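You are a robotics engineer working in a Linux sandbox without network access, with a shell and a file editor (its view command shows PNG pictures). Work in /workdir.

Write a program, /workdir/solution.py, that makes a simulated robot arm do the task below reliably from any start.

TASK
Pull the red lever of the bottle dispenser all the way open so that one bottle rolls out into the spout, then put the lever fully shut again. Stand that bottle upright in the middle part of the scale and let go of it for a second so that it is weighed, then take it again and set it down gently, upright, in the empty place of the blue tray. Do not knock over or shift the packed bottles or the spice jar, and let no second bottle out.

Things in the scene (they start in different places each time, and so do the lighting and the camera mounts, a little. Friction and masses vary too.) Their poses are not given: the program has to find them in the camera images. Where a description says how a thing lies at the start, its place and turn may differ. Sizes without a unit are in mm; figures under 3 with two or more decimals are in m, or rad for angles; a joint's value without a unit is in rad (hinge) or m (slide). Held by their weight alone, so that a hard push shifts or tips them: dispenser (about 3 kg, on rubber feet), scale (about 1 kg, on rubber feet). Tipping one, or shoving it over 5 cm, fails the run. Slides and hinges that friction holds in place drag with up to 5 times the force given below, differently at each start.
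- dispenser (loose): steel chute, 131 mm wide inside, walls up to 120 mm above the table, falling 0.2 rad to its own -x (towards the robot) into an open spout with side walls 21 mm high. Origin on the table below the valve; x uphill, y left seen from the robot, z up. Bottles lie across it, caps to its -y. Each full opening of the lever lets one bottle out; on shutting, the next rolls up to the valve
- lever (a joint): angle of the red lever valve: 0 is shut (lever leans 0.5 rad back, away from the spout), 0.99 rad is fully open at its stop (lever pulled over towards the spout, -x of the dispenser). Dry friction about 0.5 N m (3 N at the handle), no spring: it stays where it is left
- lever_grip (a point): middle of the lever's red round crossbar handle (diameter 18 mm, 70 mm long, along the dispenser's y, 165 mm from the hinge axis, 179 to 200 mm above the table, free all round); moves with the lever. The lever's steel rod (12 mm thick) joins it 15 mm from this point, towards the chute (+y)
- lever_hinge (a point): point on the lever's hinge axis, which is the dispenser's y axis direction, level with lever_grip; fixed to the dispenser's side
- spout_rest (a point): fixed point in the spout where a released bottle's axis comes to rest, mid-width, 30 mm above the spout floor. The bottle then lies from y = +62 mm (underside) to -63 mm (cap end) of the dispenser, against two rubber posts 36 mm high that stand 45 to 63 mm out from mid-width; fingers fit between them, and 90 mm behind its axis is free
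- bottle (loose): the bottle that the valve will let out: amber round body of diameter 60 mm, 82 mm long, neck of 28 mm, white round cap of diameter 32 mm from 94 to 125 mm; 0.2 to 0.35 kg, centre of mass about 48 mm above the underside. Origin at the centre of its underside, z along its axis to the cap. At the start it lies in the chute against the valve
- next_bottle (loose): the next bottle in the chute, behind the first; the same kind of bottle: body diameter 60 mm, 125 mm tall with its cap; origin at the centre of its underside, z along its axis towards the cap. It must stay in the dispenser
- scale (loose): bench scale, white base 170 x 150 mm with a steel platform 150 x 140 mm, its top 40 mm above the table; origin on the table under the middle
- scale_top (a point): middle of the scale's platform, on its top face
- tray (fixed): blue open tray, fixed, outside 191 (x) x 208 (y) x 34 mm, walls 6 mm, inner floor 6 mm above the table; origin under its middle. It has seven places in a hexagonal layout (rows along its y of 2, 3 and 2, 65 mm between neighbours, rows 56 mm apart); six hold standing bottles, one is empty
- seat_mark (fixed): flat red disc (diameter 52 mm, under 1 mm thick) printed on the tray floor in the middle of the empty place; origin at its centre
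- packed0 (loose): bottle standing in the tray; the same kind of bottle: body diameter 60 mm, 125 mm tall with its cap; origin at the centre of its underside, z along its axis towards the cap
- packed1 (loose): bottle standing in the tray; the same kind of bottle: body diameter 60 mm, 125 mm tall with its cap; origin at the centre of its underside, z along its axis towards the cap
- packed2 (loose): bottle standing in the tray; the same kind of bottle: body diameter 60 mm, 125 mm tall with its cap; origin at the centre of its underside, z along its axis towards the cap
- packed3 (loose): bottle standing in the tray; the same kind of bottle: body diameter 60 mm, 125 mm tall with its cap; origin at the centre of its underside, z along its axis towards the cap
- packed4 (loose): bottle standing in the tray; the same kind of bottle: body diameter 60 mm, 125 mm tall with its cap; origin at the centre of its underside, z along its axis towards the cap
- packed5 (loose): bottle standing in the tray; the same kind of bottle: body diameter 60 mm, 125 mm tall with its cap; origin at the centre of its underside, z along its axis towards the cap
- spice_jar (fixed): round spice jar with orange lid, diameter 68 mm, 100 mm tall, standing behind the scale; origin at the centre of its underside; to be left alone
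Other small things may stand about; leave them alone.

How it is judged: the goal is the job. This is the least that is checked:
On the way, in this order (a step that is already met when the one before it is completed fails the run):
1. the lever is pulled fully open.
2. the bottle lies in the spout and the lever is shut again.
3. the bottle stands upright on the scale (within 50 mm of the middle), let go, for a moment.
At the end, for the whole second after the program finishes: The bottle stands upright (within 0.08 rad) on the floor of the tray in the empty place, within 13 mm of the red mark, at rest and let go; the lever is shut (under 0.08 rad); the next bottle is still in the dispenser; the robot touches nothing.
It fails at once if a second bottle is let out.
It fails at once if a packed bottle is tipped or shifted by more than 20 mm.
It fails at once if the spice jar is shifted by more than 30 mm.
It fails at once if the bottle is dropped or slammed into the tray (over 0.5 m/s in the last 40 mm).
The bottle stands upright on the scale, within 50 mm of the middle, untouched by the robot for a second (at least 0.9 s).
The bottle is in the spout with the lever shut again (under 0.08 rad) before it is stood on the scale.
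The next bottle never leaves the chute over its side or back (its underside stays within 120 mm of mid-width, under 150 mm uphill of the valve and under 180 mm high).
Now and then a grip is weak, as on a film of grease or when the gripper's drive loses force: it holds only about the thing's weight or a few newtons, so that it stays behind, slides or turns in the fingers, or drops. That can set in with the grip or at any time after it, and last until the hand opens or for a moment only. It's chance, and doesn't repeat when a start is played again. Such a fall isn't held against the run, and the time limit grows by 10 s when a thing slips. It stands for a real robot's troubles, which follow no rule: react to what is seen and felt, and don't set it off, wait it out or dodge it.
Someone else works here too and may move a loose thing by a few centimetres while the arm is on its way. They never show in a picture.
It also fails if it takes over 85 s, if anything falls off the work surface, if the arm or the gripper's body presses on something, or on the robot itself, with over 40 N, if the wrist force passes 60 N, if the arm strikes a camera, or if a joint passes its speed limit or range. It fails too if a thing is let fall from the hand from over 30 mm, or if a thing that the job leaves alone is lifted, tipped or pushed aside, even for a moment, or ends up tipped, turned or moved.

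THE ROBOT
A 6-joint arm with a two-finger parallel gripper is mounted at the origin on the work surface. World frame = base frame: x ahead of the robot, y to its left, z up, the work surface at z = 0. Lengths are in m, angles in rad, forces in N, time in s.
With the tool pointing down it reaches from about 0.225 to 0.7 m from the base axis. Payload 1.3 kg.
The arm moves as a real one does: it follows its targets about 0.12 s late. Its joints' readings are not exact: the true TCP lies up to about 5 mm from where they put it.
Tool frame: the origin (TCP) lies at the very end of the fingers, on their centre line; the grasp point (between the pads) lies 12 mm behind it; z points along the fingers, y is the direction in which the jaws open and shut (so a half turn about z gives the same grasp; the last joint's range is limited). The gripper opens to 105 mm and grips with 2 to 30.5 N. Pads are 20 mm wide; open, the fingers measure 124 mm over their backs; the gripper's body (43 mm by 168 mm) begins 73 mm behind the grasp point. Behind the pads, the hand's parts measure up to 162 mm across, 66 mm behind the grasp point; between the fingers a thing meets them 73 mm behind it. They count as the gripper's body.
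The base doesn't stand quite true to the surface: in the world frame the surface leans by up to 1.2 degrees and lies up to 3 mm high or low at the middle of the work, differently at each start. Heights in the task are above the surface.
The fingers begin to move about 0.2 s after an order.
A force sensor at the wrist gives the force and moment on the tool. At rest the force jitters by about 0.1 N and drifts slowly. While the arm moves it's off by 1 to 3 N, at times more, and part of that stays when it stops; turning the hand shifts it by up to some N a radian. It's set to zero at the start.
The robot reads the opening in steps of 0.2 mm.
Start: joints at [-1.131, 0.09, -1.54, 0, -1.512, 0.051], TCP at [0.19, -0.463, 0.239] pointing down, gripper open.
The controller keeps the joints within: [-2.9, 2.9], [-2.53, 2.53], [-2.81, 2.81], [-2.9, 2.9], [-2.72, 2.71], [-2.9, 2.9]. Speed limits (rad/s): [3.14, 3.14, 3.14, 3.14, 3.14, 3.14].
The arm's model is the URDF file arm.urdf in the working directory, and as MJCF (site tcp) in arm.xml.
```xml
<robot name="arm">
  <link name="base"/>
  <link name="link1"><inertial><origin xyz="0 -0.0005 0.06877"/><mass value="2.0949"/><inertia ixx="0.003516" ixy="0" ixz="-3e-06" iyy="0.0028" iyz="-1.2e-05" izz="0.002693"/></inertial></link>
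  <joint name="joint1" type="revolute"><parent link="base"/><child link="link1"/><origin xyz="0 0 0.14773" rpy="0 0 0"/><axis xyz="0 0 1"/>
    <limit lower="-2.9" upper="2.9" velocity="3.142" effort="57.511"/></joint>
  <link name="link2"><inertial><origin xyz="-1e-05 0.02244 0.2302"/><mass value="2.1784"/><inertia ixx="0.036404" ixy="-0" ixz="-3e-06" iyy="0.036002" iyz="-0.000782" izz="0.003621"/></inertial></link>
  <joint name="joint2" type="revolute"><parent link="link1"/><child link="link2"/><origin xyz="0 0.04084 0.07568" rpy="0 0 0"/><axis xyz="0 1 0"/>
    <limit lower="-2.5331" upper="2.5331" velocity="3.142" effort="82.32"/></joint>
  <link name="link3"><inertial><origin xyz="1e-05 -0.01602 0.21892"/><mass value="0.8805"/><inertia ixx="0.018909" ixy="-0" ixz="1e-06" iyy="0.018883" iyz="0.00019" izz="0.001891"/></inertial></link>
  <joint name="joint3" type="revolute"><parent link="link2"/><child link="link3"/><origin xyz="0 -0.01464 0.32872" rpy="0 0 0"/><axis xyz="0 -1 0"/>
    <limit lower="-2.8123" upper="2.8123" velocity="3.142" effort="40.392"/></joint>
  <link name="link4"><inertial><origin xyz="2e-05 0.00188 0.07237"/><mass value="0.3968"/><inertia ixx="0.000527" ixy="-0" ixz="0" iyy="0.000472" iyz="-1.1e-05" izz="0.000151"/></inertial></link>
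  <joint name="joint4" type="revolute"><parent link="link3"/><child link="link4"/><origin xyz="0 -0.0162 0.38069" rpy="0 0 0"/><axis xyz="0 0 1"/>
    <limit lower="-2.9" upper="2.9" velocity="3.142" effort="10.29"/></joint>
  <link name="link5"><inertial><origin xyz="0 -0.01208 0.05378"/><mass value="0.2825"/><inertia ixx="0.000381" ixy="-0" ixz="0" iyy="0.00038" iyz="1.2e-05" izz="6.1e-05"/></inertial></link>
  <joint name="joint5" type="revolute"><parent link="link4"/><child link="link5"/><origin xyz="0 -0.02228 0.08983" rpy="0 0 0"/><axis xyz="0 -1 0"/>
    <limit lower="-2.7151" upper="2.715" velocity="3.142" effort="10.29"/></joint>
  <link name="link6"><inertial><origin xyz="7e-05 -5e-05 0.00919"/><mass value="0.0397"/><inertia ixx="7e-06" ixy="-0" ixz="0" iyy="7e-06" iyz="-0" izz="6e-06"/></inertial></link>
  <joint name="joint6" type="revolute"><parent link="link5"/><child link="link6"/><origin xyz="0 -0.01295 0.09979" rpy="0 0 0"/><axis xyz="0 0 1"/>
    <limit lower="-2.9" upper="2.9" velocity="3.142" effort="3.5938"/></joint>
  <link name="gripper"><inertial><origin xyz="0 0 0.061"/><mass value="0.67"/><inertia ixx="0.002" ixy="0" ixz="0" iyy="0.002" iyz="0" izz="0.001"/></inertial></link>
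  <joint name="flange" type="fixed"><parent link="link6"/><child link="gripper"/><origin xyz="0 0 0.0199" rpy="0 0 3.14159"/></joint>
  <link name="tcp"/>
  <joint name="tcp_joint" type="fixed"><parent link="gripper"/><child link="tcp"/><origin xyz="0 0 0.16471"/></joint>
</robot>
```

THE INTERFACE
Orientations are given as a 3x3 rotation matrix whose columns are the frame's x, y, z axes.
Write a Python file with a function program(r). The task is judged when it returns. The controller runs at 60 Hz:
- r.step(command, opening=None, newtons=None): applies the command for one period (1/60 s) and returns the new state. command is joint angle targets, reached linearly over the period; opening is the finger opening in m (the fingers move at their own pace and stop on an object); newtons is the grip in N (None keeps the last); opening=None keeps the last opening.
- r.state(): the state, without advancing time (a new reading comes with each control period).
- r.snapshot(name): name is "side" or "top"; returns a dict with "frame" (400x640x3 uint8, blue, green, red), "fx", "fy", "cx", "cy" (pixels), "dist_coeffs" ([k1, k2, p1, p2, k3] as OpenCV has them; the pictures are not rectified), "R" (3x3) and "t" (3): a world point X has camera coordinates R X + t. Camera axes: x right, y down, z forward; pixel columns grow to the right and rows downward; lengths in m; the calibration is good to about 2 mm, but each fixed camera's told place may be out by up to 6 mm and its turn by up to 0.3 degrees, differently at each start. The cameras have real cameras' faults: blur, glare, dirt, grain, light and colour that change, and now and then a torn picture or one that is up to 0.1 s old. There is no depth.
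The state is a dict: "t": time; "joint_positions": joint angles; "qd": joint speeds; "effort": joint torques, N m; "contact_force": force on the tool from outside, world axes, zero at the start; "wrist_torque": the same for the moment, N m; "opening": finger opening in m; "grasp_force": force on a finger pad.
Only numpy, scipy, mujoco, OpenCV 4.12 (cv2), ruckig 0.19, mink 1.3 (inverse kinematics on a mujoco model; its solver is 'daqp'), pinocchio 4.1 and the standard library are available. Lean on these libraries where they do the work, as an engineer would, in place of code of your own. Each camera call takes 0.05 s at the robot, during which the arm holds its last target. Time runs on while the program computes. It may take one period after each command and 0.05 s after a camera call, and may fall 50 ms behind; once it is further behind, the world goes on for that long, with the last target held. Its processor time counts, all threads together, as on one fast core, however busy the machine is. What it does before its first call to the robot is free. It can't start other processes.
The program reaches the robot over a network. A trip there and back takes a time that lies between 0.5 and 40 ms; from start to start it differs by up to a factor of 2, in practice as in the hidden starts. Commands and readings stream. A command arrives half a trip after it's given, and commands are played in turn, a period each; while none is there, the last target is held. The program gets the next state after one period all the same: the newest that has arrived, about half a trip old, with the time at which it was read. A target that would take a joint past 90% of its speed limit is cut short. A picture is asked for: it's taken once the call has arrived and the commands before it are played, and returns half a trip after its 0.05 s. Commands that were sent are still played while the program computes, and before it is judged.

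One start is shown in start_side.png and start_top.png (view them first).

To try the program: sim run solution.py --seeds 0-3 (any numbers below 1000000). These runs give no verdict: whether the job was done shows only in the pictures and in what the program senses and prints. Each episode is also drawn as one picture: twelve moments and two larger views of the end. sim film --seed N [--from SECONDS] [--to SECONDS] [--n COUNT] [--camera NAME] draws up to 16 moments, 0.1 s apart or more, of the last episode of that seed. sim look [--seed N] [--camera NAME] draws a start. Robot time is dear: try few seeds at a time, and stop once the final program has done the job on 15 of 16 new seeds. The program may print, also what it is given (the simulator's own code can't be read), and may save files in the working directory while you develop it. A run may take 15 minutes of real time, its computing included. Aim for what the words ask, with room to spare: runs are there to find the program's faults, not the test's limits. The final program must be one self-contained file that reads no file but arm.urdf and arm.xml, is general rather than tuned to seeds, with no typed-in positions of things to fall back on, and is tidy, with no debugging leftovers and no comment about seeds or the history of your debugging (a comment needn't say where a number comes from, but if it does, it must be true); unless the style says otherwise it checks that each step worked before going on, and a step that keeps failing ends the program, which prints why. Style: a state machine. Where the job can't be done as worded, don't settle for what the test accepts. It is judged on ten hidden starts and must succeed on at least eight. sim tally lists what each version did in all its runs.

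```bash
cd /workdir; ls -la; cat arm.xml; sim --help; nproc
```

View /workdir/start_side.png

View /workdir/start_top.png

```text
total 880
drwxr-xr-x  3 agent agent   4096 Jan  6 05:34 .
drwxr-xr-x 23 root  root    4096 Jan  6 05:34 ..
-rw-r--r--  1 agent agent   3019 Jan  1  1970 arm.urdf
-rw-r--r--  1 agent agent   2062 Jan  1  1970 arm.xml
drwxr-xr-x  2 agent agent   4096 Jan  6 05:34 pics
-rw-r--r--  1 agent agent 541598 Jan  1  1970 start_side.png
-rw-r--r--  1 agent agent 332327 Jan  1  1970 start_top.png
<mujoco model="arm">
  <compiler angle="radian" eulerseq="XYZ"/>
  <worldbody>
    <body name="link1" pos="0 0 0.14773" euler="0 0 0">
      <joint name="joint1" axis="0 0 1" range="-2.9 2.9" armature="0.947"/>
      <inertial pos="0 -0.0005 0.06877" mass="2.0949" fullinertia="0.003516 0.0028 0.002693 0 -3e-06 -1.2e-05"/>
      <body name="link2" pos="0 0.04084 0.07568" euler="0 0 0">
        <joint name="joint2" axis="0 1 0" range="-2.5331 2.5331" armature="1.65"/>
        <inertial pos="-1e-05 0.02244 0.2302" mass="2.1784" fullinertia="0.036404 0.036002 0.003621 -0 -3e-06 -0.000782"/>
        <body name="link3" pos="0 -0.01464 0.32872" euler="0 0 0">
          <joint name="joint3" axis="0 -1 0" range="-2.8123 2.8123" armature="0.633"/>
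          <inertial pos="1e-05 -0.01602 0.21892" mass="0.8805" fullinertia="0.018909 0.018883 0.001891 -0 1e-06 0.00019"/>
          <body name="link4" pos="0 -0.0162 0.38069" euler="0 0 0">
            <joint name="joint4" axis="0 0 1" range="-2.9 2.9" armature="0.0417"/>
            <inertial pos="2e-05 0.00188 0.07237" mass="0.3968" fullinertia="0.000527 0.000472 0.000151 -0 0 -1.1e-05"/>
            <body name="link5" pos="0 -0.02228 0.08983" euler="0 0 0">
              <joint name="joint5" axis="0 -1 0" range="-2.7151 2.715" armature="0.0394"/>
              <inertial pos="0 -0.01208 0.05378" mass="0.2825" fullinertia="0.000381 0.00038 6.1e-05 -0 0 1.2e-05"/>
              <body name="link6" pos="0 -0.01295 0.09979" euler="0 0 0">
                <joint name="joint6" axis="0 0 1" range="-2.9 2.9" armature="0.00648"/>
                <inertial pos="7e-05 -5e-05 0.00919" mass="0.0397" fullinertia="7e-06 7e-06 6e-06 -0 0 -0"/>
                <body name="gripper" pos="0 0 0.0199" euler="0 0 3.14159">
                  <inertial pos="0 0 0.061" mass="0.67" diaginertia="0.002 0.002 0.001"/>
                  <site name="tcp" pos="0 0 0.16471"/>
                </body>
              </body>
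            </body>
          </body>
        </body>
      </body>
    </body>
  </worldbody>
</mujoco>usage: sim [-h] {run,look,film,tally} ...

positional arguments:
  {run,look,film,tally}

options:
  -h, --help            show this help message and exit
4
```

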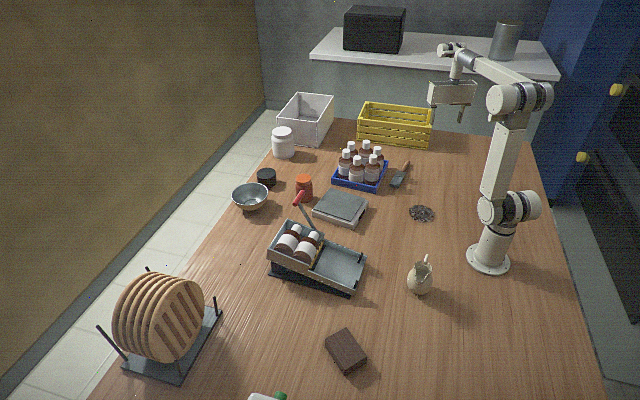

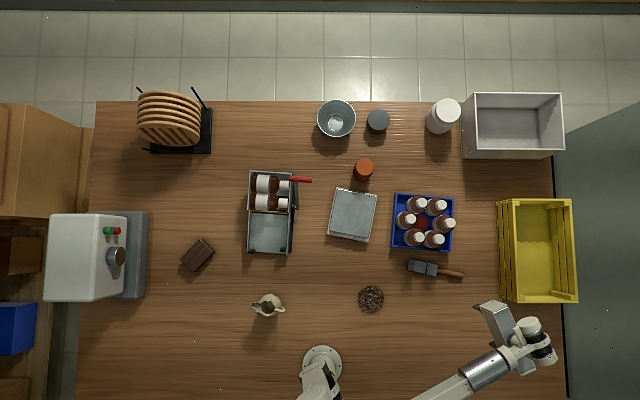

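```bash
cd /workdir; sim run --help; sim look --help; sim film --help; sim tally --help; ls pics; python3 -c "import cv2,sys;print(cv2.__version__,sys.version)"
python3 -c "
import cv2
a=cv2.imread('start_top.png');b=cv2.imread('start_side.png');print(a.shape)
cv2.imwrite('z1.png',cv2.resize(a[140:280,230:470],None,fx=6,fy=6,interpolation=cv2.INTER_CUBIC))
cv2.imwrite('z2.png',cv2.resize(b[130:310,250:410],None,fx=6,fy=6,interpolation=cv2.INTER_CUBIC))"
```

View /workdir/z1.png

View /workdir/z2.png

```text
usage: sim run [-h] [--seeds SEEDS] [--film] program

positional arguments:
  program

options:
  -h, --help     show this help message and exit
  --seeds SEEDS
  --film
usage: sim look [-h] [--seed SEED] [--camera CAMERA]

options:
  -h, --help       show this help message and exit
  --seed SEED
  --camera CAMERA
usage: sim film [-h] [--seed SEED] [--from START] [--to STOP] [--n N]
                [--camera CAMERA]

options:
  -h, --help       show this help message and exit
  --seed SEED
  --from START
  --to STOP
  --n N
  --camera CAMERA
usage: sim tally [-h] [program]

positional arguments:
  program

options:
  -h, --help  show this help message and exit
4.12.0 3.13.15 (main, Aug  5 2026, 12:25:43) [GCC 15.3.0]
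(400, 640, 3)
```

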